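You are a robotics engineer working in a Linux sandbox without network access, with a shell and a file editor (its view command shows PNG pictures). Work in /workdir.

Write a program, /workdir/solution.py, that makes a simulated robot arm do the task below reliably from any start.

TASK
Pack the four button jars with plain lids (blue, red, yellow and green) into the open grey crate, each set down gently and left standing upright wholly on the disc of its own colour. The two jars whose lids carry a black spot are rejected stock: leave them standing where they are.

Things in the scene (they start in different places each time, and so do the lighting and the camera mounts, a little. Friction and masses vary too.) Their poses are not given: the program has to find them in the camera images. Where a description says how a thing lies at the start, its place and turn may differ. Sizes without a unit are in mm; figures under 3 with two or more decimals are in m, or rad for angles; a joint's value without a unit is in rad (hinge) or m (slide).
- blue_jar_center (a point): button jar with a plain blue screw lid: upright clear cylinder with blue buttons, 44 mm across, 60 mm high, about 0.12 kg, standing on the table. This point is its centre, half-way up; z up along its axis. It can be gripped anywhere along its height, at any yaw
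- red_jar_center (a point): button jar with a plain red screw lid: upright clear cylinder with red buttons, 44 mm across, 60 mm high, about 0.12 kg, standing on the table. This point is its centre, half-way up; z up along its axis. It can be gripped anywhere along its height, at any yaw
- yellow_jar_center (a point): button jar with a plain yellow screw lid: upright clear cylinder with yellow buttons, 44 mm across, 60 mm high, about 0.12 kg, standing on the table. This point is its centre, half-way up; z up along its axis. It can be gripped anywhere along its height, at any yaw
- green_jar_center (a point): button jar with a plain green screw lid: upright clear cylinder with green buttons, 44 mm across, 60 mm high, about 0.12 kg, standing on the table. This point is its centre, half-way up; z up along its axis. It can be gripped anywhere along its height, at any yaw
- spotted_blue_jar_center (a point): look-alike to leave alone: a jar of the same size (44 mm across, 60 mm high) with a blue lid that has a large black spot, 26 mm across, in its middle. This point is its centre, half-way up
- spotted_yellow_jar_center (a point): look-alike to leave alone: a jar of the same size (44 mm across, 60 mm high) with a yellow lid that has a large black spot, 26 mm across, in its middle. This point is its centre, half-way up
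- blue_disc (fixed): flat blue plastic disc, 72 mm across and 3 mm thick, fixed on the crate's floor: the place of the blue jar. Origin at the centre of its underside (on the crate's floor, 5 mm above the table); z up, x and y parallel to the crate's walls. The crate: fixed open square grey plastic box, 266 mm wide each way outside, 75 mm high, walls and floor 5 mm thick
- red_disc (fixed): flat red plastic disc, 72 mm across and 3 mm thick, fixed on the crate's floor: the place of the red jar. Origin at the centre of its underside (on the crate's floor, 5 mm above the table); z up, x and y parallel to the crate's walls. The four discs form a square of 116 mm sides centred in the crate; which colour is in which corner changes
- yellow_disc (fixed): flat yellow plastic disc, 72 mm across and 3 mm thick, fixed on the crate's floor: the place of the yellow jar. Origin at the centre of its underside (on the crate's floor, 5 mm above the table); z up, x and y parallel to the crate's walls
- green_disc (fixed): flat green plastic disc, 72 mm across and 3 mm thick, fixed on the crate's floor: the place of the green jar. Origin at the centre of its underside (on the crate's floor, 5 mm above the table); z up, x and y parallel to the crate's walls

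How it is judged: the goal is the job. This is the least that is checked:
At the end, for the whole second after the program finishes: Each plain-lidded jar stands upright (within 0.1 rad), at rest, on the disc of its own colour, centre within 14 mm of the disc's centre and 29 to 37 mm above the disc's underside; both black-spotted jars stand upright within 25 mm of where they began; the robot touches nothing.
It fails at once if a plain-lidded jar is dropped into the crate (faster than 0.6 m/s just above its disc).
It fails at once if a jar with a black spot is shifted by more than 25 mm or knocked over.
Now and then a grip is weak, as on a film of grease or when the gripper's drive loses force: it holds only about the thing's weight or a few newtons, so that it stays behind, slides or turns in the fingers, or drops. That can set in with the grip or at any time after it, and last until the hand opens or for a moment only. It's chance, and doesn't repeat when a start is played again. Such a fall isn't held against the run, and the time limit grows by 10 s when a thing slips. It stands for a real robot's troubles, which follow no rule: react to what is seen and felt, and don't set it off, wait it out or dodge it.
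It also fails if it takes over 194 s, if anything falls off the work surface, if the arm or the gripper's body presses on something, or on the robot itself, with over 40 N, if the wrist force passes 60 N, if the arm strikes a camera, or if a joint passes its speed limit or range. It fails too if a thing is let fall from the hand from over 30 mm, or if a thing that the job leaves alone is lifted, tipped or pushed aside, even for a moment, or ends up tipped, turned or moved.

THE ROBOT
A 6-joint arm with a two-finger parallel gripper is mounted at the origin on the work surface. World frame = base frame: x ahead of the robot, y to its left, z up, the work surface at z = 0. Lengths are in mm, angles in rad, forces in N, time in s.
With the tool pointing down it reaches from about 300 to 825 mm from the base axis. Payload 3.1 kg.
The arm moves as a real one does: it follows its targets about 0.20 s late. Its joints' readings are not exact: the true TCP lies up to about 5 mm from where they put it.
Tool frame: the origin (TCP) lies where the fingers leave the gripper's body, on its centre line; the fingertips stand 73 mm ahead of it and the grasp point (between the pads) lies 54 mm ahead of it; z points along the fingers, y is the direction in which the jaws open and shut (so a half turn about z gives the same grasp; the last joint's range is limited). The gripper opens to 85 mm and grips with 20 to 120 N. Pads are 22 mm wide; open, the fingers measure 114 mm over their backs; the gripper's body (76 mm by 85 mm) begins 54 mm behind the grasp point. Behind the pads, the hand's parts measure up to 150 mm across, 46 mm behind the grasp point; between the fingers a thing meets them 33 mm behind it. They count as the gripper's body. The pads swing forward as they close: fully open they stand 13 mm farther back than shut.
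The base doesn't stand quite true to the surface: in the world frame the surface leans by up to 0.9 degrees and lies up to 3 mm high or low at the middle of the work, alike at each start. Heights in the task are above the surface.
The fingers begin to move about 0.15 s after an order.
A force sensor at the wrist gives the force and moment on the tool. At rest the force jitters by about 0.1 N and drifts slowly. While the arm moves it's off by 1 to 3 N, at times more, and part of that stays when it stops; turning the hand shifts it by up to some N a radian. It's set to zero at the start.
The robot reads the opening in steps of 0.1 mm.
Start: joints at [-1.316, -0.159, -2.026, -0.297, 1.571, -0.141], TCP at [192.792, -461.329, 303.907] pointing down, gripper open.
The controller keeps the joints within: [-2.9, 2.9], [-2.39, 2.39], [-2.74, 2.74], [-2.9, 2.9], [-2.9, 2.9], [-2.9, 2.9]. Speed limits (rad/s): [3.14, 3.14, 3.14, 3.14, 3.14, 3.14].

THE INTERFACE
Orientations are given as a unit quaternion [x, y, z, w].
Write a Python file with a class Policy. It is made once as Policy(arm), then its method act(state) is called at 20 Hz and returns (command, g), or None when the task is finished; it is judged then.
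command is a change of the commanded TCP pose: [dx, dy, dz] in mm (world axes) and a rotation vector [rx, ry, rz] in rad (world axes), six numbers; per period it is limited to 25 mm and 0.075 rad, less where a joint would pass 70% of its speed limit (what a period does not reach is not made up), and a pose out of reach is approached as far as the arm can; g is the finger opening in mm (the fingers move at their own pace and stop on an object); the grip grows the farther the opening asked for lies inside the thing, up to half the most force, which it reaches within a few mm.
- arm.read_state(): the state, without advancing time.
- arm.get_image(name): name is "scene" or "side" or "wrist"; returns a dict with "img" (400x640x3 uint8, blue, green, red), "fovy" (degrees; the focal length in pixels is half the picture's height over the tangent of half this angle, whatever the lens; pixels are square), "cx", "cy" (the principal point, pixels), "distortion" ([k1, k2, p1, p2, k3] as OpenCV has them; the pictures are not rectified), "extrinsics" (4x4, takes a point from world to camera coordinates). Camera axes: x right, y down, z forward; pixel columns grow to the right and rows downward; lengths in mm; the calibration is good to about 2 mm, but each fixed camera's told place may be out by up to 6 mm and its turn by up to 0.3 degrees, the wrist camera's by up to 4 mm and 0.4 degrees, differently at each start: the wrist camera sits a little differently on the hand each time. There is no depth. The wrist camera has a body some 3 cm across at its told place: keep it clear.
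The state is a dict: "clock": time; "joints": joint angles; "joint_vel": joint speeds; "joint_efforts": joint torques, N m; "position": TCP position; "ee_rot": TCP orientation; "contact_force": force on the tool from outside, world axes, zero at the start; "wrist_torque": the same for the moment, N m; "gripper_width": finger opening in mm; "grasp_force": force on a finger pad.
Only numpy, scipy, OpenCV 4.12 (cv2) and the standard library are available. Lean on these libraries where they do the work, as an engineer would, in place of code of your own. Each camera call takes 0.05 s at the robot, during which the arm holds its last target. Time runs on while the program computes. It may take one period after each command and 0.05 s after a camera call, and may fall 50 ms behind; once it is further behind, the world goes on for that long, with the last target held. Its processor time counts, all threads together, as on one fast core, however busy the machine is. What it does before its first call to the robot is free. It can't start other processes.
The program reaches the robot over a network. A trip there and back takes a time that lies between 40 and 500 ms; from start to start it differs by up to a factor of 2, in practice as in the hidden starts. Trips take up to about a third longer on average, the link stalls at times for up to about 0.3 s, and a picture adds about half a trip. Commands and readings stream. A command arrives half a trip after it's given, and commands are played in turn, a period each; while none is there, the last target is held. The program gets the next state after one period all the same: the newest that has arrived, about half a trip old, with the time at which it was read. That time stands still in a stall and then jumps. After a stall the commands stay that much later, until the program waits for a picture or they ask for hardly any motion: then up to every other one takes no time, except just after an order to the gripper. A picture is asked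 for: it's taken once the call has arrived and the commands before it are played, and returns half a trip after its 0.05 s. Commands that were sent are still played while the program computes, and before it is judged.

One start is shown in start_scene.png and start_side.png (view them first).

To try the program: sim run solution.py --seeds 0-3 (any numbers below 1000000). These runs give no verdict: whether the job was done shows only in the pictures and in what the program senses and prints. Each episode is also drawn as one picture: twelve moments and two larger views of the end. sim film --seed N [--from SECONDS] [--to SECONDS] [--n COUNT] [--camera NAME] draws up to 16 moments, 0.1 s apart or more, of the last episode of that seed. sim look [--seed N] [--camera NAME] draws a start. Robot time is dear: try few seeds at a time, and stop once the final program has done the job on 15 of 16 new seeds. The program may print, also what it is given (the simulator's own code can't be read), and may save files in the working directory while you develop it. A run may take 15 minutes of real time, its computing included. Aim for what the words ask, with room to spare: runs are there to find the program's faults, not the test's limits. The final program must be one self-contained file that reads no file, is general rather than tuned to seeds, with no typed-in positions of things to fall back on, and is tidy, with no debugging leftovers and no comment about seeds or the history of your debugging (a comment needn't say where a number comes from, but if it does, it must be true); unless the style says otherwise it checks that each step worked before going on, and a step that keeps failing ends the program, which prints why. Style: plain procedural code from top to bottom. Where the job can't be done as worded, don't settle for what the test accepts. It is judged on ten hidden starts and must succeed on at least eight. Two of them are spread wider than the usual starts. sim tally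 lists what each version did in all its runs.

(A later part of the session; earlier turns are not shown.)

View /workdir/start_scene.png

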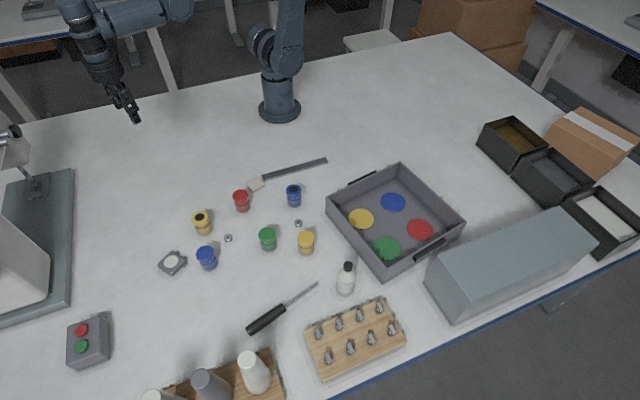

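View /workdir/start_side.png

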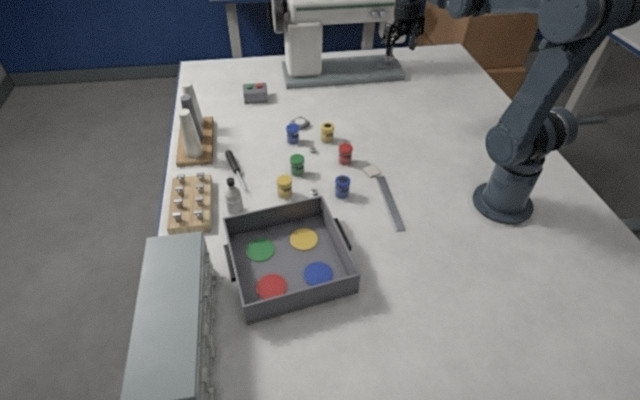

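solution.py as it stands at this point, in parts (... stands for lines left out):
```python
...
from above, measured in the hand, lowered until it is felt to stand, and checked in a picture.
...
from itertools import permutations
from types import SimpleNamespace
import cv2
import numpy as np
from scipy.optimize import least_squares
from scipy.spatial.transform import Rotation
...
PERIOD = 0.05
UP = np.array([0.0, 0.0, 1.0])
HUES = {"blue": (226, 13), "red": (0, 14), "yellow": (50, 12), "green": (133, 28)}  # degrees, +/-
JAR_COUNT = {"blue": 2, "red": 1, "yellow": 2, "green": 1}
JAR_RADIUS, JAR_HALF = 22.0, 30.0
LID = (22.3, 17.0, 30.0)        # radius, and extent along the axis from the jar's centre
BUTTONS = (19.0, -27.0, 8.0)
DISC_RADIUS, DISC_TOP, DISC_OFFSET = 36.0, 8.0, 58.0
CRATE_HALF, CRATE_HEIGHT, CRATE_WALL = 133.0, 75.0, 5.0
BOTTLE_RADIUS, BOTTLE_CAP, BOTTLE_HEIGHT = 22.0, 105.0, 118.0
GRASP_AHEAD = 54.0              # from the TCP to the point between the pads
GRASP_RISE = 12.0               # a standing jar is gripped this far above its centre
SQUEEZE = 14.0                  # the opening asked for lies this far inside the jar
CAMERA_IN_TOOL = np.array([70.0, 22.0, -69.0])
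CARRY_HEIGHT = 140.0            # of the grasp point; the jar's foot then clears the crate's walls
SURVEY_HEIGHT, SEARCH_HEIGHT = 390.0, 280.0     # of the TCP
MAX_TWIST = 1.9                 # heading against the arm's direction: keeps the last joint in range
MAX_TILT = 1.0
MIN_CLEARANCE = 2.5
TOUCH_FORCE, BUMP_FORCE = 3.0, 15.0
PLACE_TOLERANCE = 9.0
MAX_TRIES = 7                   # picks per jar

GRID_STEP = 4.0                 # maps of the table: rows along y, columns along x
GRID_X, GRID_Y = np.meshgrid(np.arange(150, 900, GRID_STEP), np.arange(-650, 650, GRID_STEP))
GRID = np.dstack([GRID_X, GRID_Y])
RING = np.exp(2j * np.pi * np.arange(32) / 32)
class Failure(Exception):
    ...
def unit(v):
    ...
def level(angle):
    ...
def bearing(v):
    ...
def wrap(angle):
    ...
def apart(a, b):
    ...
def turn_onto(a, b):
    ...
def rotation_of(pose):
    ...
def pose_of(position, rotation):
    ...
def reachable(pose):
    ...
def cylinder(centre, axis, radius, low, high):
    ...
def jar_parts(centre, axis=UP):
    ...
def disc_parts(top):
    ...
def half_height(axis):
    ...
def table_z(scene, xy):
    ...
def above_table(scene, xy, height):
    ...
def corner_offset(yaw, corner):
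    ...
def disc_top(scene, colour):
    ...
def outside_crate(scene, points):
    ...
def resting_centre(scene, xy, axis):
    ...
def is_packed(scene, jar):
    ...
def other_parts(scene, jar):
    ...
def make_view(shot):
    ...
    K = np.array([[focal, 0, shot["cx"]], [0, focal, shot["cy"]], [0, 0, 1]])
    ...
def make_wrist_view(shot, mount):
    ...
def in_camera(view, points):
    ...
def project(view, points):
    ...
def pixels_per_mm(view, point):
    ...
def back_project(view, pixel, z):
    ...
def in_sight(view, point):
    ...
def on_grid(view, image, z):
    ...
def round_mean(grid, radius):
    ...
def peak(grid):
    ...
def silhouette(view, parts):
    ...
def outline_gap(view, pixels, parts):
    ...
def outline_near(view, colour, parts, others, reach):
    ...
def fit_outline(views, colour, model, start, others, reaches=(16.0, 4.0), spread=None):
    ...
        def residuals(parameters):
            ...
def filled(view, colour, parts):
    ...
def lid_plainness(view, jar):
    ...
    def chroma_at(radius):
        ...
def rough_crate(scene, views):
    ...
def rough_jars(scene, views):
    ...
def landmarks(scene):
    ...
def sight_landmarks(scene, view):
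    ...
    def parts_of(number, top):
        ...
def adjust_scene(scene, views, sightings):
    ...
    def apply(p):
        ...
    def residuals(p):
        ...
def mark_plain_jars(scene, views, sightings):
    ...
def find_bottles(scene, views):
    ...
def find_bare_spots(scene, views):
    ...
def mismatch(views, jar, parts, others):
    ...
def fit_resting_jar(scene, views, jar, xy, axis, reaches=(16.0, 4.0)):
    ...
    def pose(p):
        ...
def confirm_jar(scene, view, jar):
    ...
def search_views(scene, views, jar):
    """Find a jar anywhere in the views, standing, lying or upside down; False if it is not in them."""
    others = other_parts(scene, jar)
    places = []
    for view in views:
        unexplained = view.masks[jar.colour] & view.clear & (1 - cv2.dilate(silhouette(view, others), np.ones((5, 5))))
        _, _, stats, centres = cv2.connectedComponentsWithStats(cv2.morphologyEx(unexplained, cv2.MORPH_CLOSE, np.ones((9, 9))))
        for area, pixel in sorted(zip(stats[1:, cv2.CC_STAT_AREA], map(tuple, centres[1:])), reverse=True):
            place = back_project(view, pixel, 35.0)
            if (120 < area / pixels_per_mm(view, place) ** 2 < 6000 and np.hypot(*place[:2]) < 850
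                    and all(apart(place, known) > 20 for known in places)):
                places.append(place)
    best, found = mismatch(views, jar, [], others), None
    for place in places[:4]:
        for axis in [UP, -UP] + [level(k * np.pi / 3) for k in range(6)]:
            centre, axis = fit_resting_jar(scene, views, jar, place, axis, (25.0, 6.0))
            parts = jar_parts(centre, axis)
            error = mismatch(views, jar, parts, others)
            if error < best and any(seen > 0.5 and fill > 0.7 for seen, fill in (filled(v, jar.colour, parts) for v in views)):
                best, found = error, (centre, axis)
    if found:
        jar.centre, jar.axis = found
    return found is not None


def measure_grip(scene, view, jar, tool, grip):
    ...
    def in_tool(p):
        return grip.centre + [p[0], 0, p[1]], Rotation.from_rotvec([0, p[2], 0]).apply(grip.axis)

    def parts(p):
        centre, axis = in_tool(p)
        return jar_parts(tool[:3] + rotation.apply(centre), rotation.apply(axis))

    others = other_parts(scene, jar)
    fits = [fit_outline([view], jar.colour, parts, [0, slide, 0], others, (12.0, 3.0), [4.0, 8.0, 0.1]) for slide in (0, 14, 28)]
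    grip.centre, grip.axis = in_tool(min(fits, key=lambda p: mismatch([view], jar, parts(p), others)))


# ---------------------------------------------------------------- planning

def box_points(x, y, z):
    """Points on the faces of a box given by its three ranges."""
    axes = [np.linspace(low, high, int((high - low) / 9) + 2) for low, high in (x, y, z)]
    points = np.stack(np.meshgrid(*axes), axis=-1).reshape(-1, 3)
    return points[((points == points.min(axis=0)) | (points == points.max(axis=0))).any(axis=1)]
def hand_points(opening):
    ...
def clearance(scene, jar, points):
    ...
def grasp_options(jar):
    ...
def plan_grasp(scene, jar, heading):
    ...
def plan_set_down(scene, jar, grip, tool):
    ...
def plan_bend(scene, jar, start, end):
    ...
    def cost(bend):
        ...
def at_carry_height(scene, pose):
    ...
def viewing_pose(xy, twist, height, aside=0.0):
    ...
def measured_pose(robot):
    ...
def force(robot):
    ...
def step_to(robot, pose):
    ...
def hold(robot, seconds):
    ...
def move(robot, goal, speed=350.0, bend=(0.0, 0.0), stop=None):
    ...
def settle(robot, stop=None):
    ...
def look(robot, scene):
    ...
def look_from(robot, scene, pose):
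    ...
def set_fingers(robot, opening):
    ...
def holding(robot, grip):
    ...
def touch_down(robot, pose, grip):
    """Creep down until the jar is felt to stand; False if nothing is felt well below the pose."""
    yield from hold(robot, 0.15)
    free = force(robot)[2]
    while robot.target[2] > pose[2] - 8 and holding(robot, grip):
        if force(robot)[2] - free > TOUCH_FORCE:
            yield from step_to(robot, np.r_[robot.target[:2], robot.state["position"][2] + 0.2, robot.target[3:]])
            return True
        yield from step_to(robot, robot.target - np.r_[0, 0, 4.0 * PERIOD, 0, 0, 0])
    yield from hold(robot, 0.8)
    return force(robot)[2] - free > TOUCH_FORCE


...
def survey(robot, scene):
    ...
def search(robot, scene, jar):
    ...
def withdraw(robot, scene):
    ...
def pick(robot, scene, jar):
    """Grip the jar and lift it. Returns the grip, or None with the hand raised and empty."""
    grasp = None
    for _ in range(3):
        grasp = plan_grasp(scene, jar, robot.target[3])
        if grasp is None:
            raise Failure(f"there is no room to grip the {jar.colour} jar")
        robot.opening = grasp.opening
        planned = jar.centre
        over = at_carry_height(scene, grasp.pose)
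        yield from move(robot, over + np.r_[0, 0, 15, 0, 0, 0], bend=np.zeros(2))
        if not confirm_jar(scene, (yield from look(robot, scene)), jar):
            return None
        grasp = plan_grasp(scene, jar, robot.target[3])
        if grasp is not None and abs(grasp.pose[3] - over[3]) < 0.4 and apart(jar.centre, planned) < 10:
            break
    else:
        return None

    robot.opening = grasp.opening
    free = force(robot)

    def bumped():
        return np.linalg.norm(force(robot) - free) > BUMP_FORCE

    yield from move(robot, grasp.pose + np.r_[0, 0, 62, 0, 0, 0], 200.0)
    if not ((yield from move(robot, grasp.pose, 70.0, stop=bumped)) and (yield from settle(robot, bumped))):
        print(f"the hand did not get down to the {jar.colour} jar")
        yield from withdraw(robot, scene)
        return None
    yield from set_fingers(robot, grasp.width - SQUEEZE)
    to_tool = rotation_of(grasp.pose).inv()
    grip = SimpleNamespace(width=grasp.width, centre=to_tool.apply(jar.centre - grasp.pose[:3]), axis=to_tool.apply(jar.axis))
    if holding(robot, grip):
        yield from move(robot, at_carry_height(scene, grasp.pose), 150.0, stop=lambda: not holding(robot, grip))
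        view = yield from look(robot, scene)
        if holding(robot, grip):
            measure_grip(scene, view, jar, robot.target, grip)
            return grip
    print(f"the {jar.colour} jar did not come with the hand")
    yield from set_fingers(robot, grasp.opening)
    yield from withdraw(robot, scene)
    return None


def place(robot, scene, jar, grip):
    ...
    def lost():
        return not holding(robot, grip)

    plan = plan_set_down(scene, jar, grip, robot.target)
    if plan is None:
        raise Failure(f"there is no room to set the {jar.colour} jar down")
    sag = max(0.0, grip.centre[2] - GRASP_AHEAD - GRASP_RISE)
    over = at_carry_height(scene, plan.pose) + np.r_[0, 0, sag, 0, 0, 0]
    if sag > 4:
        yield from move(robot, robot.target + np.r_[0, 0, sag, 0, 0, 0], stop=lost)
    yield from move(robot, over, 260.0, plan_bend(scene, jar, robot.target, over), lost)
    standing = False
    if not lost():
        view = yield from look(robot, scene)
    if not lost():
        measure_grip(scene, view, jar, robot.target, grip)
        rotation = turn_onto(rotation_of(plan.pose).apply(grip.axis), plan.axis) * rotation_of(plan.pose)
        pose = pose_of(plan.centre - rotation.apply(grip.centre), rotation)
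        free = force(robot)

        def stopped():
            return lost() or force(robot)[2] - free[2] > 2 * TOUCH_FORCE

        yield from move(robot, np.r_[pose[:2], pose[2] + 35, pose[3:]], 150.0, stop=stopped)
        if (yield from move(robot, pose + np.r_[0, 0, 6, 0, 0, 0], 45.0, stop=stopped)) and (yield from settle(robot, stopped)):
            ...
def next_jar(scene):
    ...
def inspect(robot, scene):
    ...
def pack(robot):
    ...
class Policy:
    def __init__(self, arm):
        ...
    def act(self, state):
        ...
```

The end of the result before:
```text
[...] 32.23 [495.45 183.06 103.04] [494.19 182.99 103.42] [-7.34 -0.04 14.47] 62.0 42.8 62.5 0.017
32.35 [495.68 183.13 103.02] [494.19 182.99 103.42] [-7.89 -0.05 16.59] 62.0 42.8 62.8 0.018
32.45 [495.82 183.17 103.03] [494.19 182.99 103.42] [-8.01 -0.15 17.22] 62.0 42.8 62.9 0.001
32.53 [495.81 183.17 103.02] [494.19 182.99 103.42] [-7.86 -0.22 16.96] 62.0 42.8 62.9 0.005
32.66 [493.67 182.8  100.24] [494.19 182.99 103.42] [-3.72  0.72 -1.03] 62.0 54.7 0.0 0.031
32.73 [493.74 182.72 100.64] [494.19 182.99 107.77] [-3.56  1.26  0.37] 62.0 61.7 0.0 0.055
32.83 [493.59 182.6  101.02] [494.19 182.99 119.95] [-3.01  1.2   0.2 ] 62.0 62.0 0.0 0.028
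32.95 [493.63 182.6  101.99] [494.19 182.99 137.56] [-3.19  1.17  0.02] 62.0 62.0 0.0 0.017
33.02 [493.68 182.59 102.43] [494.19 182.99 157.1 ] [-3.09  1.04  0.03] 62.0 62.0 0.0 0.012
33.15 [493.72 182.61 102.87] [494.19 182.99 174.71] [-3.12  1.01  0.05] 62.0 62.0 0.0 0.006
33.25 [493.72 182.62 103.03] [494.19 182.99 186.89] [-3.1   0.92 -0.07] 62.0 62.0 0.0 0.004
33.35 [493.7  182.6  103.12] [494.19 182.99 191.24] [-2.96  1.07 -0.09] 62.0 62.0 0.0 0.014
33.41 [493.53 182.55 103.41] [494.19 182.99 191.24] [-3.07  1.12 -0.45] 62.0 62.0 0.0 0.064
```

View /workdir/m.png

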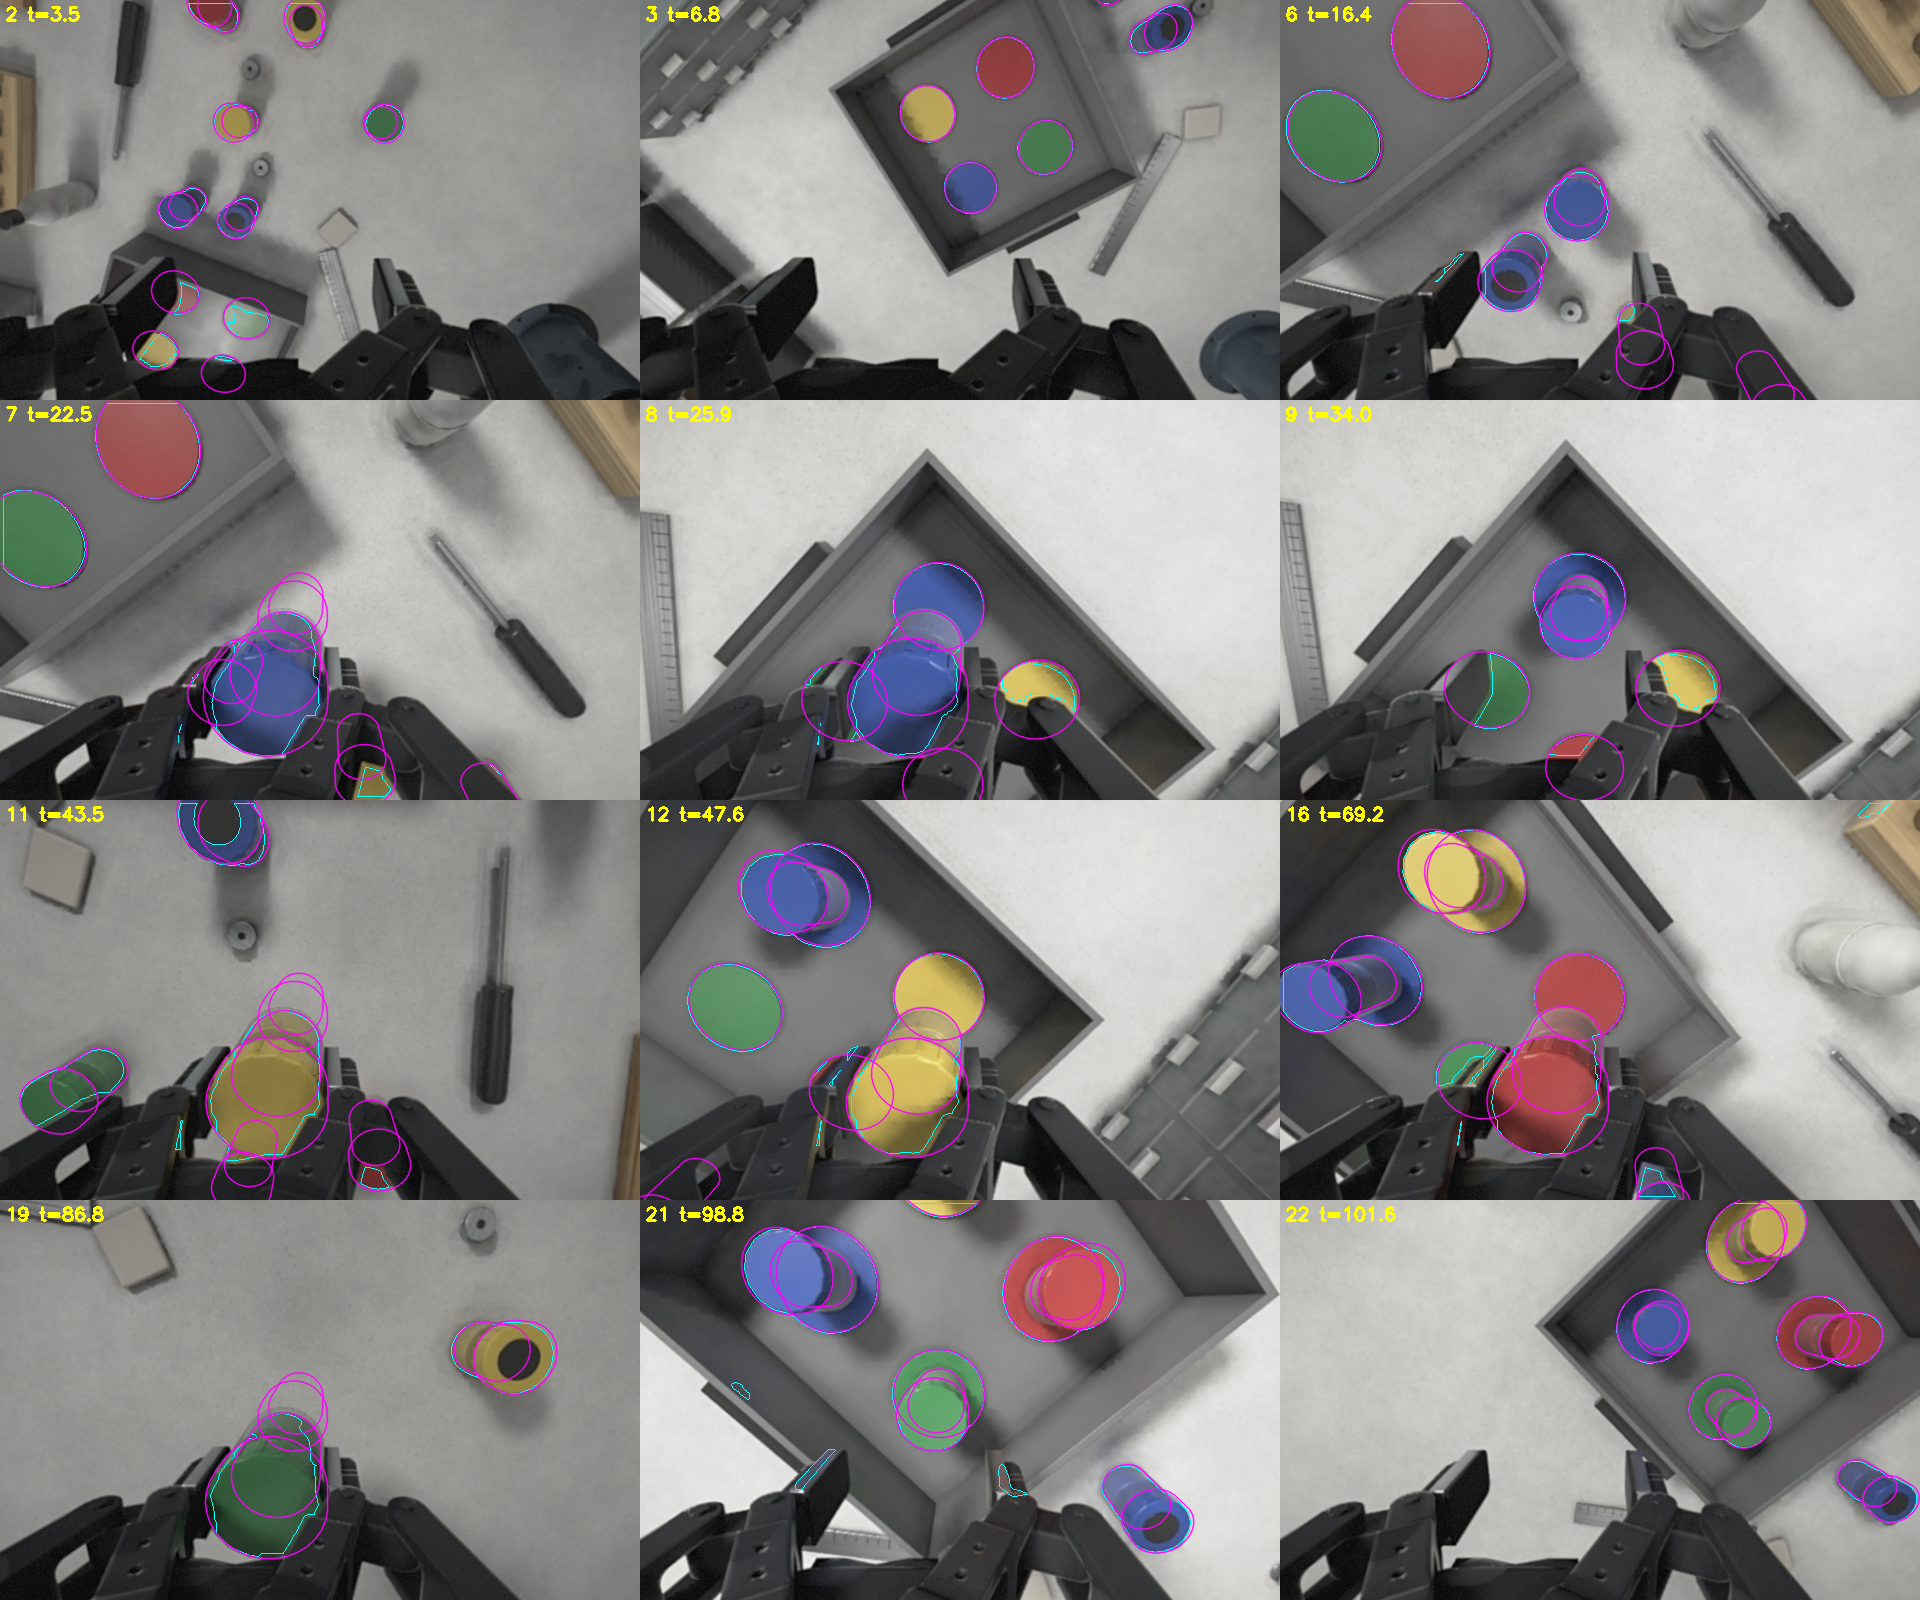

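```bash
cd /workdir; python3 - <<'E'
s=open('solution.py').read()
a=s.index("    others = other_parts(scene, jar)\n    fits = "); b=s.index("# ---------------------------------------------------------------- planning")
s=s[:a]+'''    def fit(slide, turn, turn_spread):
        p = fit_outline([view], jar.colour, parts, [0, slide, turn], others, (12.0, 3.0), [4.0, 8.0, turn_spread])
        return mismatch([view], jar, parts(p), others), tuple(p)

    others = other_parts(scene, jar)
    error, best = min(fit(slide, 0, 1e-3) for slide in (0, 14, 28))
    turned_error, turned = min(fit(slide, turn, 0.3) for slide in (0, 18) for turn in (-0.4, 0.4))
    if abs(turned[2]) > 0.15 and turned_error < 0.75 * error:      # small turns are lost in the noise
        best = turned
    grip.centre, grip.axis = in_tool(best)


'''+s[b:]
s=s.replace("TOUCH_FORCE, BUMP_FORCE = 3.0, 15.0","TOUCH_FORCE, BUMP_FORCE = 2.0, 12.0\nCREEP_SPEED = 2.5               # mm/s")
s=s.replace("4.0 * PERIOD","CREEP_SPEED * PERIOD").replace("pose + np.r_[0, 0, 6, 0, 0, 0], 45.0","pose + np.r_[0, 0, 3, 0, 0, 0], 45.0").replace("> 2 * TOUCH_FORCE","> 3 * TOUCH_FORCE")
s=s.replace(", bend=np.zeros(2))",")")
open('solution.py','w').write(s)
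E
cat solution.py wrap.txt > dev.py; sim run dev.py --seeds 10-13 | cut -c1-190 | sed 's/array//g;s/np.float64//g'
```

```text
seed 10: ran (94.23 s, 0.31 s of it while the program computed)
  peaks (forces smoothed over 0.04 s; joint_speed as a share of its limit): {'wrist_N': 9.43, 'joint_speed': 0.41}
  printed:
    [12.9] adjust_scene 5 (([0.02, 0.46, 0.58]), ([-1.28, -2.01,  0.08]), ([565.7 ,  71.88,   0.19]), [8, 5, 5, 6])
    [12.9] find_bottles 5 []
    [12.9] plan_grasp 5 (([ 583.31, -350.35,   92.75,    0.52,    0.  ,    0.  ]), (54.0), 68.0)
    [15.2] confirm_jar 6 ('yellow', True, ([ 582.9 , -350.17,   26.76]), ([0., 0., 1.]), (490.7))
    [15.2] plan_grasp 6 (([ 582.9 , -350.17,   92.76,    0.52,    0.  ,    0.  ]), (54.0), 68.0)
    [20.7] measure_grip 7 (([ 0.17, -0.  , 65.02]), ([ 0.,  0., -1.]), 42.9, 61.2)
    [20.7] plan_set_down 7 (([611.85, 139.47,  99.62,   1.05,   0.  ,  -0.  ]), (10.0), ([0., 0., 1.]))
    [25.2] measure_grip 8 (([ 2.12, -0.  , 63.86]), ([ 0.,  0., -1.]), 42.9, 61.0)
    [30.1] touch True -1.0 [ 1.78 -2.27  1.74]
    [32.7] confirm_jar 9 ('yellow', True, ([612.95, 140.01,  34.57]), ([0., 0., 1.]), (1.1))
    [32.7] plan_grasp 9 (([ 676.63, -178.69,   91.03,    1.05,    0.  ,    0.  ]), (31.9), 68.0)
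    [35.3] confirm_jar 10 ('green', True, ([ 677.38, -178.19,   25.01]), ([0., 0., 1.]), (346.4))
    [35.3] plan_grasp 10 (([ 677.38, -178.19,   91.01,    1.05,    0.  ,    0.  ]), (32.6), 68.0)
    [40.9] measure_grip 11 (([-2.05, -0.  , 68.11]), ([ 0.,  0., -1.]), 42.9, 61.0)
    [40.9] plan_set_down 11 (([498.98, 119.89, 104.97,   1.05,   0.  ,  -0.  ]), (11.3), ([0., 0., 1.]))
    [44.1] measure_grip 12 (([ 0.71, -0.  , 65.33]), ([ 0.,  0., -1.]), 42.9, 60.9)
    [49.4] touch True -1.8 [ 1.68 -2.49  2.81]
    [52.0] confirm_jar 13 ('green', True, ([499.16, 119.01,  36.84]), ([0., 0., 1.]), (1.5))
    [52.0] plan_grasp 13 (([ 531.56, -180.69,   93.93,    0.26,    0.  ,    0.  ]), (25.2), 68.0)
    [54.4] confirm_jar 14 ('blue', True, ([ 531.52, -179.8 ,   27.94]), ([0., 0., 1.]), (229.3))
    [54.4] plan_grasp 14 (([ 531.52, -179.8 ,   93.94,    0.26,    0.  ,    0.  ]), (25.1), 68.0)
    [60.0] measure_grip 15 (([-1.69, -0.  , 68.25]), ([ 0.,  0., -1.]), 42.9, 61.2)
    [60.0] plan_set_down 15 (([634.42,  27.02, 102.31,   0.96,   0.  ,  -0.  ]), (12.6), ([0., 0., 1.]))
    [62.5] measure_grip 16 (([ 2.26, -0.  , 64.17]), ([ 0.,  0., -1.]), 42.9, 61.1)
    [66.4] touch True 1.3 [ 1.88 -2.28  1.42]
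    [69.0] confirm_jar 17 ('blue', True, ([633.2 ,  24.65,  34.07]), ([0., 0., 1.]), (1.0))
    [69.0] plan_grasp 17 (([ 443.26, -337.85,   95.57,    0.92,    0.  ,    0.  ]), (119.6), 68.0)
    [72.0] confirm_jar 18 ('red', True, ([ 442.38, -337.22,   29.59]), ([0., 0., 1.]), (349.9))
    [72.0] plan_grasp 18 (([ 442.38, -337.22,   95.59,    0.92,    0.  ,    0.  ]), (119.7), 68.0)
    [77.5] measure_grip 19 (([ 0.37, -0.  , 65.86]), ([ 0.,  0., -1.]), 42.9, 61.1)
    [77.5] plan_set_down 19 (([519.23,   3.83, 102.19,   0.92,   0.  ,  -0.  ]), (10.3), ([0., 0., 1.]))
    [81.1] measure_grip 20 (([ 3.19, -0.  , 63.3 ]), ([ 0.,  0., -1.]), 42.9, 61.0)
    [85.0] touch True 1.1 [ 1.91 -2.29  0.91]
    [87.6] confirm_jar 21 ('red', True, ([518.59,   3.  ,  36.35]), ([0., 0., 1.]), (1.4))
    [90.1] confirm_jar 22 ('blue', True, ([630.04,  25.06,  34.13]), ([0., 0., 1.]), (3.5))
    [90.1] confirm_jar 22 ('red', True, ([517.18,   3.49,  36.38]), ([0., 0., 1.]), (2.4))
    [90.1] confirm_jar 22 ('yellow', True, ([608.45, 139.22,  34.66]), ([0., 0., 1.]), (3.5))
    [90.1] confirm_jar 22 ('green', False, ([499.16, 119.01,  36.84]), ([0., 0., 1.]), (1.5))
    [92.6] confirm_jar 23 ('green', True, ([501.19, 115.5 ,  36.79]), ([0., 0., 1.]), (4.2))
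    packed; mm off centre: blue 3.5, red 2.4, yellow 3.5, green 4.2
    d/run_21882562.pkl
seed 11: stopped at 204.01 s: out of time (204.01 s, 1.23 s of it while the program computed)
  peaks (forces smoothed over 0.04 s; joint_speed as a share of its limit): {'wrist_N': 8.2, 'joint_speed': 0.42}
  printed:
    [14.6] adjust_scene 5 (([2.18, 0.91, 1.26]), ([-2.65, -0.61, -0.63]), ([566.62, 237.38,   0.1 ]), [5, 5, 4, 5])
    [14.6] find_bottles 5 [([701.32, 505.62]), ([601.76, 507.41]), ([666.46, 612.46])]
    [14.6] plan_grasp 5 (([503.16, -35.27,  93.55,   0.52,   0.  ,   0.  ]), (38.8), 68.0)
    [17.3] confirm_jar 6 ('yellow', True, ([502.76, -34.41,  27.55]), ([0., 0., 1.]), (354.7))
    [17.3] plan_grasp 6 (([502.76, -34.41,  93.55,   0.52,   0.  ,   0.  ]), (39.5), 68.0)
    [23.2] measure_grip 7 (([-2.49, -0.  , 68.82]), ([ 0.,  0., -1.]), 42.9, 60.9)
    [23.2] plan_set_down 7 (([620.26, 302.69, 101.57,   0.87,   0.  ,  -0.  ]), (11.2), ([0., 0., 1.]))
    [26.7] measure_grip 8 (([ 2.71, -0.  , 64.01]), ([ 0.,  0., -1.]), 42.8, 61.0)
    [30.9] touch True 0.7 [1.18 1.99 1.67]
    [33.6] confirm_jar 9 ('yellow', True, ([618.54, 300.47,  32.75]), ([0., 0., 1.]), (0.3))
    [33.6] plan_grasp 9 (([ 546.83, -161.23,   94.08,    0.92,    0.  ,    0.  ]), (39.2), 68.0)
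    [36.9] confirm_jar 10 ('blue', True, ([ 546.65, -160.35,   28.07]), ([0., 0., 1.]), (451.9))
    [36.9] plan_grasp 10 (([ 546.65, -160.35,   94.07,    0.92,    0.  ,    0.  ]), (39.9), 68.0)
    [42.6] measure_grip 11 (([-1.63, -0.  , 67.71]), ([ 0.,  0., -1.]), 42.8, 61.1)
    [42.6] plan_set_down 11 (([504.21, 290.7 , 101.22,   0.92,   0.  ,  -0.  ]), (12.4), ([0., 0., 1.]))
    [46.6] measure_grip 12 (([ 1.68, -0.  , 65.13]), ([ 0.,  0., -1.]), 42.8, 61.0)
    [50.6] touch True 1.1 [0.97 2.16 1.35]
    [53.3] confirm_jar 13 ('blue', True, ([502.21, 288.97,  33.53]), ([0., 0., 1.]), (1.1))
    [53.3] plan_grasp 13 (([ 607.4 , -106.69,   93.37,    0.92,    0.  ,    0.  ]), (68.6), 68.0)
    [56.4] confirm_jar 14 ('red', True, ([ 608.29, -105.28,   27.35]), ([0., 0., 1.]), (291.4))
    [56.4] plan_grasp 14 (([ 608.29, -105.28,   93.35,    0.92,    0.  ,    0.  ]), (70.1), 68.0)
    [62.1] measure_grip 15 (([-5.63, -0.  , 69.46]), ([ 0.18,  0.  , -0.98]), 42.8, 61.1)
    [62.1] plan_set_down 15 (([626.73, 179.  , 102.71,   1.09,   0.16,  -0.08]), (13.3), ([0., 0., 1.]))
    [65.0] measure_grip 16 (([-4.68, -0.  , 67.8 ]), ([ 0.18,  0.  , -0.98]), 42.8, 61.0)
    [69.2] touch True 0.7 [0.17 2.05 2.51]
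    [71.8] confirm_jar 17 ('red', False, ([630.02, 185.34,  33.4 ]), ([0., 0., 1.]), (0.0))
    72 s: looking for the red jar
    [76.1] search_views 19 ('red', True, ([636.67, 199.63,  33.27]), ([-0., -0., -1.]))
    [76.1] plan_grasp 19 (([600.18, 194.83,  84.78,   0.13,   0.1 ,  -0.74]), (15.1), 68.0)
    [80.7] confirm_jar 20 ('red', True, ([639.51, 199.76,  33.25]), ([-0., -0., -1.]), (17.3))
    [80.7] plan_grasp 20 (([603.02, 194.95,  84.76,   0.13,   0.1 ,  -0.74]), (14.9), 68.0)
    the red jar did not come with the hand
    87 s: looking for the red jar
    [92.7] search_views 23 ('red', True, ([635.03, 197.59,  33.29]), ([0., 0., 1.]))
    [92.7] plan_grasp 23 (([635.03, 197.59,  99.29,   0.13,   0.  ,   0.  ]), (14.8), 68.0)
    [94.7] confirm_jar 24 ('red', True, ([636.23, 198.51,  33.28]), ([0., 0., 1.]), (14.6))
    [94.7] plan_grasp 24 (([636.23, 198.51,  99.28,   0.13,   0.  ,   0.  ]), (15.6), 68.0)
    [100.3] measure_grip 25 (([-4.17, -0.  , 72.19]), ([-0.,  0., -1.]), 42.8, 61.1)
    [100.3] plan_set_down 25 (([632.84, 188.42, 105.59,   0.83,  -0.  ,   0.  ]), (14.1), ([0., 0., 1.]))
    [102.7] measure_grip 26 (([-2.75, -0.  , 70.06]), ([ 0.,  0., -1.]), 42.8, 61.1)
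    [108.5] touch True -3.2 [0.92 1.93 2.6 ]
    [111.1] confirm_jar 27 ('red', True, ([632.98, 187.84,  33.37]), ([0., 0., 1.]), (3.9))
    [111.1] plan_grasp 27 (([ 566.06, -429.7 ,   95.64,    0.79,    0.  ,    0.  ]), (60.5), 68.0)
    [115.2] confirm_jar 28 ('green', True, ([ 566.65, -430.13,   29.64]), ([0., 0., 1.]), (606.3))
    [115.2] plan_grasp 28 (([ 566.65, -430.13,   95.64,    0.79,    0.  ,    0.  ]), (61.2), 68.0)
    [120.9] measure_grip 29 (([-20.47,  -0.  ,  65.09]), ([ 0.71,  0.  , -0.71]), 42.8, 61.2)
    [120.9] plan_set_down 29 (([ 543.83, -451.93,   90.2 ,    0.79,    0.55,   -0.55]), (52.9), ([0., 0., 1.]))
    [123.6] measure_grip 30 (([-16.4 ,  -0.  ,  61.34]), ([ 0.71,  0.  , -0.71]), 42.8, 61.0)
    [128.2] touch True -0.2 [-1.07  0.29  1.91]
    [130.8] confirm_jar 31 ('green', False, ([ 566.06, -429.7 ,   29.64]), ([0., 0., 1.]), (605.9))
    131 s: looking for the green jar
    [136.9] search_views 33 ('green', True, ([ 552.29, -440.99,   21.8 ]), ([-0.71, -0.71,  0.  ]))
    [136.9] plan_grasp 33 (([ 519.83, -473.27,   64.19,    0.78,    0.55,   -0.55]), (41.9), 68.0)
    [140.0] confirm_jar 34 ('green', True, ([ 554.67, -438.89,   21.77]), ([-0.7 , -0.71,  0.  ]), (614.2))
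    [140.0] plan_grasp 34 (([ 522.41, -471.36,   64.16,    0.79,    0.55,   -0.55]), (42.4), 68.0)
    [145.8] measure_grip 35 (([ 2.15, -0.  , 61.49]), ([-0.71, -0.  , -0.7 ]), 42.6, 60.8)
    [145.8] plan_set_down 35 (([ 595.81, -399.77,   74.42,    0.79,   -0.56,    0.56]), (57.4), ([0., 0., 1.]))
    [150.2] measure_grip 36 (([-1.61, -0.  , 68.42]), ([-0.71, -0.  , -0.7 ]), 42.6, 60.9)
    [155.9] touch True -3.2 [ 3.08  4.47 -0.17]
    [158.7] confirm_jar 37 ('green', True, ([ 570.13, -423.99,   29.58]), ([0., 0., 1.]), (600.5))
    [158.7] plan_grasp 37 (([ 570.13, -423.99,   95.58,    0.79,    0.  ,    0.  ]), (63.9), 68.0)
    [161.4] confirm_jar 38 ('green', True, ([ 573.85, -421.35,   29.54]), ([0., 0., 1.]), (598.3))
    [161.4] plan_grasp 38 (([ 573.85, -421.35,   95.54,    0.79,    0.  ,    0.  ]), (67.3), 68.0)
    [167.4] measure_grip 39 (([-14.24,  -0.  ,  70.61]), ([ 0.44,  0.  , -0.9 ]), 42.8, 61.2)
    [167.4] plan_set_down 39 (([ 552.94, -442.82,   99.24,    0.79,    0.32,   -0.32]), (59.1), ([0., 0., 1.]))
    [169.8] measure_grip 40 (([-11.15,  -0.  ,  66.54]), ([ 0.44,  0.  , -0.9 ]), 42.8, 60.9)
    [173.6] touch True 2.1 [-0.02  1.42  2.63]
    [176.1] confirm_jar 41 ('green', False, ([ 566.06, -429.7 ,   29.64]), ([0., 0., 1.]), (605.9))
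    176 s: looking for the green jar
    [181.7] search_views 43 ('green', True, ([ 587.6 , -405.84,   29.36]), ([0., 0., 1.]))
    [181.7] plan_grasp 43 (([ 587.6 , -405.84,   95.36,    0.52,    0.  ,    0.  ]), (88.4), 68.0)
    [183.8] confirm_jar 44 ('green', True, ([ 588.36, -405.61,   29.36]), ([0., 0., 1.]), (584.3))
    [183.8] plan_grasp 44 (([ 588.36, -405.61,   95.36,    0.52,    0.  ,    0.  ]), (87.7), 68.0)
    [189.6] measure_grip 45 (([-16.79,  -0.  ,  77.88]), ([ 0.42,  0.  , -0.91]), 42.8, 61.2)
    [189.6] plan_set_down 45 (([ 551.07, -438.36,  107.41,    0.52,    0.22,   -0.37]), (68.0), ([0., 0., 1.]))
    [192.0] measure_grip 46 (([-11.38,  -0.  ,  68.  ]), ([ 0.42,  0.  , -0.91]), 42.8, 61.0)
    [196.2] touch True 1.0 [-0.2   1.14  2.48]
    [198.9] confirm_jar 47 ('green', False, ([ 566.06, -429.7 ,   29.64]), ([0., 0., 1.]), (605.9))
    199 s: looking for the green jar
seed 12: ran (104.83 s, 0.18 s of it while the program computed)
  peaks (forces smoothed over 0.04 s; joint_speed as a share of its limit): {'wrist_N': 10.49, 'joint_speed': 0.44}
  printed:
    [13.8] adjust_scene 5 (([-0.82, -2.32, -0.16]), ([-0.69, -0.74, -0.05]), ([514.56, 220.97,   1.44]), [6, 4, 4, 5])
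    [13.8] find_bottles 5 [([698.57, -55.71]), ([728., 490.]), ([718., 494.])]
    [13.8] plan_grasp 5 (([ 534.23, -122.31,   95.12,   -0.26,    0.  ,    0.  ]), (25.7), 68.0)
    [16.2] confirm_jar 6 ('yellow', True, ([ 533.36, -123.19,   29.12]), ([0., 0., 1.]), (415.0))
    [16.2] plan_grasp 6 (([ 533.36, -123.19,   95.12,   -0.26,    0.  ,    0.  ]), (26.3), 68.0)
    [21.8] measure_grip 7 (([-2.29, -0.  , 69.17]), ([-0.,  0., -1.]), 42.8, 61.0)
    [21.8] plan_set_down 7 (([466.05, 284.25, 106.59,  -0.96,   0.  ,   0.  ]), (13.1), ([0., 0., 1.]))
    [25.4] measure_grip 8 (([-2.06, -0.  , 67.51]), ([-0.,  0., -1.]), 42.8, 61.0)
    [31.4] touch True -3.2 [-1.06 -0.6   2.67]
    [34.1] confirm_jar 9 ('yellow', True, ([467.16, 283.3 ,  37.4 ]), ([0., 0., 1.]), (3.7))
    [34.1] plan_grasp 9 (([ 635.61, -238.58,   94.43,   -0.92,    0.  ,    0.  ]), (27.7), 68.0)
    [37.8] confirm_jar 10 ('blue', True, ([ 635.53, -238.64,   28.43]), ([0., 0., 1.]), (512.5))
    [37.8] plan_grasp 10 (([ 635.53, -238.64,   94.43,   -0.92,    0.  ,    0.  ]), (27.7), 68.0)
    [43.4] measure_grip 11 (([-1.08, -0.  , 67.81]), ([-0.,  0., -1.]), 42.8, 60.9)
    [43.4] plan_set_down 11 (([580.38, 269.92, 104.39,  -0.92,   0.  ,   0.  ]), (12.1), ([0., 0., 1.]))
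    [47.8] measure_grip 12 (([-1.11, -0.  , 67.54]), ([-0.,  0., -1.]), 42.8, 60.9)
    [54.0] touch True -4.0 [-0.89 -0.65  2.23]
    [56.6] confirm_jar 13 ('blue', True, ([581.09, 268.59,  36.57]), ([0., 0., 1.]), (2.6))
    [56.6] plan_grasp 13 (([ 653.44, -142.46,   94.25,   -2.09,    0.  ,    0.  ]), (25.2), 68.0)
    [59.6] confirm_jar 14 ('red', True, ([ 653.04, -141.92,   28.25]), ([0., 0., 1.]), (373.5))
    [59.6] plan_grasp 14 (([ 653.04, -141.92,   94.25,   -2.09,    0.  ,    0.  ]), (25.5), 68.0)
    [65.3] measure_grip 15 (([-0.03, -0.  , 67.52]), ([-0.,  0., -1.]), 42.8, 61.1)
    [65.3] plan_set_down 15 (([449.42, 171.12, 105.11,  -0.87,   0.  ,   0.  ]), (11.0), ([0., 0., 1.]))
    [69.1] measure_grip 16 (([-2.08, -0.  , 68.36]), ([-0.,  0., -1.]), 42.8, 60.9)
    [74.5] touch True -1.9 [-1.22 -0.56  2.68]
    [77.1] confirm_jar 17 ('red', True, ([451.57, 169.17,  37.58]), ([0., 0., 1.]), (2.9))
    [77.1] plan_grasp 17 (([ 405.06, -273.17,   96.15,   -0.92,    0.  ,    0.  ]), (75.2), 68.0)
    [80.2] confirm_jar 18 ('green', True, ([ 405.8 , -272.51,   30.15]), ([0., 0., 1.]), (456.7))
    [80.2] plan_grasp 18 (([ 405.8 , -272.51,   96.15,   -0.92,    0.  ,    0.  ]), (74.6), 68.0)
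    [85.9] measure_grip 19 (([-0.19, -0.  , 65.76]), ([-0.,  0., -1.]), 42.9, 60.9)
    [85.9] plan_set_down 19 (([564.5 , 155.65, 102.51,  -0.92,   0.  ,   0.  ]), (11.5), ([0., 0., 1.]))
    [90.2] measure_grip 20 (([-0.79, -0.  , 63.72]), ([-0.,  0., -1.]), 42.9, 60.8)
    [95.2] touch True -1.3 [-0.94 -0.43  1.77]
    [97.9] confirm_jar 21 ('green', True, ([565.97, 153.34,  36.74]), ([0., 0., 1.]), (2.9))
    [100.7] confirm_jar 22 ('blue', False, ([581.09, 268.59,  36.57]), ([0., 0., 1.]), (2.6))
    [100.7] confirm_jar 22 ('red', True, ([450.86, 170.13,  37.58]), ([0., 0., 1.]), (1.8))
    [100.7] confirm_jar 22 ('yellow', True, ([467.83, 285.23,  37.4 ]), ([0., 0., 1.]), (3.2))
    [100.7] confirm_jar 22 ('green', True, ([565.79, 154.27,  36.74]), ([0., 0., 1.]), (2.1))
    [103.2] confirm_jar 23 ('blue', True, ([579.34, 267.26,  36.58]), ([0., 0., 1.]), (3.5))
    packed; mm off centre: blue 3.5, red 1.8, yellow 3.2, green 2.1
    d/run_21894078.pkl
seed 13: ran (119.52 s, 0.62 s of it while the program computed)
  peaks (forces smoothed over 0.04 s; joint_speed as a share of its limit): {'wrist_N': 10.31, 'joint_speed': 0.52}
  printed:
    [14.4] adjust_scene 5 (([ 2.01, -1.42, -0.24]), ([-0.3 , -0.24, -0.61]), ([549.3 , 186.64,   1.47]), [4, 5, 4, 5])
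    [14.4] find_bottles 5 [([746., -86.]), ([744.86, 474.  ]), ([623.07, 478.27]), ([646.76, 483.52]), ([701.06, 476.12])]
    [14.4] plan_grasp 5 (([ 628.6 , -125.96,   96.16,    0.13,    0.  ,    0.  ]), (28.4), 68.0)
    [16.9] confirm_jar 6 ('blue', True, ([ 630.74, -126.28,   30.15]), ([0., 0., 1.]), (399.2))
    [16.9] plan_grasp 6 (([ 630.74, -126.28,   96.15,    0.13,    0.  ,    0.  ]), (30.3), 68.0)
    [23.0] measure_grip 7 (([-2.4 , -0.  , 70.73]), ([ 0.,  0., -1.]), 42.6, 61.2)
    [23.0] plan_set_down 7 (([498.61, 248.06, 106.91,  -0.92,  -0.  ,  -0.  ]), (14.3), ([0., 0., 1.]))
    [27.3] measure_grip 8 (([-4.76, -0.  , 70.61]), ([ 0.,  0., -1.]), 42.6, 61.1)
    [33.0] touch True -2.6 [-0.91 -1.01  2.11]
    [35.9] confirm_jar 9 ('blue', True, ([501.16, 248.16,  36.18]), ([0., 0., 1.]), (4.4))
    [35.9] plan_grasp 9 (([ 446.9 , -173.38,   96.88,   -1.57,    0.  ,    0.  ]), (29.3), 68.0)
    [39.1] confirm_jar 10 ('red', True, ([ 447.16, -173.03,   30.88]), ([0., 0., 1.]), (443.8))
    [39.1] plan_grasp 10 (([ 447.16, -173.03,   96.88,   -1.57,    0.  ,    0.  ]), (29.0), 68.0)
    [45.2] measure_grip 11 (([-0.38, -0.  , 67.19]), ([-0.,  0., -1.]), 42.8, 60.8)
    [45.2] plan_set_down 11 (([612.87, 238.48, 103.16,  -0.87,   0.  ,   0.  ]), (12.4), ([0., 0., 1.]))
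    [49.8] measure_grip 12 (([-0.26, -0.  , 66.88]), ([-0.,  0., -1.]), 42.8, 60.8)
    [55.6] touch True -3.2 [-0.74 -1.19  2.01]
    [58.3] confirm_jar 13 ('red', True, ([614.79, 237.69,  35.97]), ([0., 0., 1.]), (2.4))
    [58.3] plan_grasp 13 (([ 513.6 , -340.89,   97.74,   -0.79,    0.  ,    0.  ]), (28.0), 68.0)
    [62.3] confirm_jar 14 ('yellow', True, ([ 513.52, -340.77,   31.74]), ([0., 0., 1.]), (472.3))
    [62.3] plan_grasp 14 (([ 513.52, -340.77,   97.74,   -0.79,    0.  ,    0.  ]), (28.1), 68.0)
    the yellow jar did not come with the hand
    70 s: looking for the yellow jar
    [74.0] search_views 17 ('yellow', True, ([ 513.36, -339.74,   31.74]), ([0., 0., 1.]))
    [74.0] plan_grasp 17 (([ 513.36, -339.74,   97.74,   -0.39,    0.  ,    0.  ]), (47.3), 68.0)
    [76.2] confirm_jar 18 ('yellow', True, ([ 513.57, -339.95,   31.74]), ([0., 0., 1.]), (471.5))
    [76.2] plan_grasp 18 (([ 513.57, -339.95,   97.74,   -0.39,    0.  ,    0.  ]), (47.2), 68.0)
    [82.1] measure_grip 19 (([-0.95, -0.  , 68.09]), ([ 0.,  0., -1.]), 42.8, 61.1)
    [82.1] plan_set_down 19 (([602.02, 122.58, 104.79,  -0.92,  -0.  ,  -0.  ]), (11.2), ([0., 0., 1.]))
    [87.0] measure_grip 20 (([-0.36, -0.  , 67.2 ]), ([ 0.,  0., -1.]), 42.8, 61.1)
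    [92.5] touch True -2.1 [-0.97 -0.72  1.89]
    [95.4] confirm_jar 21 ('yellow', True, ([603.24, 122.58,  36.7 ]), ([0., 0., 1.]), (1.9))
    [95.4] plan_grasp 21 (([ 494.82, -105.86,   96.35,    0.13,    0.  ,    0.  ]), (25.9), 68.0)
    [98.1] confirm_jar 22 ('green', True, ([ 494.74, -105.61,   30.35]), ([0., 0., 1.]), (240.3))
    [98.1] plan_grasp 22 (([ 494.74, -105.61,   96.35,    0.13,    0.  ,    0.  ]), (26.0), 68.0)
    [104.2] measure_grip 23 (([-2.3 , -0.  , 68.82]), ([ 0.,  0., -1.]), 42.8, 61.2)
    [104.2] plan_set_down 23 (([487.8 , 135.89, 105.73,   0.65,   0.  ,  -0.  ]), (13.2), ([0., 0., 1.]))
    [107.1] measure_grip 24 (([-1.24, -0.  , 67.47]), ([ 0.,  0., -1.]), 42.8, 61.1)
    [112.2] touch True -1.1 [ 2.08 -3.25  2.16]
    [115.1] confirm_jar 25 ('green', True, ([488.38, 135.12,  36.9 ]), ([0., 0., 1.]), (2.5))
    [117.8] confirm_jar 26 ('blue', True, ([500.46, 247.91,  36.18]), ([0., 0., 1.]), (3.9))
    [117.8] confirm_jar 26 ('red', True, ([612.14, 238.45,  35.97]), ([0., 0., 1.]), (0.6))
    [117.8] confirm_jar 26 ('yellow', True, ([601.18, 124.68,  36.69]), ([0., 0., 1.]), (1.4))
    [117.8] confirm_jar 26 ('green', True, ([487.51, 135.18,  36.9 ]), ([0., 0., 1.]), (1.7))
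    packed; mm off centre: blue 3.9, red 0.6, yellow 1.4, green 1.7
    d/run_21902583.pkl
seed 10 drawn, picture: /workdir/pics/film_6_10.png
seed 11 drawn, picture: /workdir/pics/film_6_11.png
seed 12 drawn, picture: /workdir/pics/film_6_12.png
seed 13 drawn, picture: /workdir/pics/film_6_13.png
4 run
```

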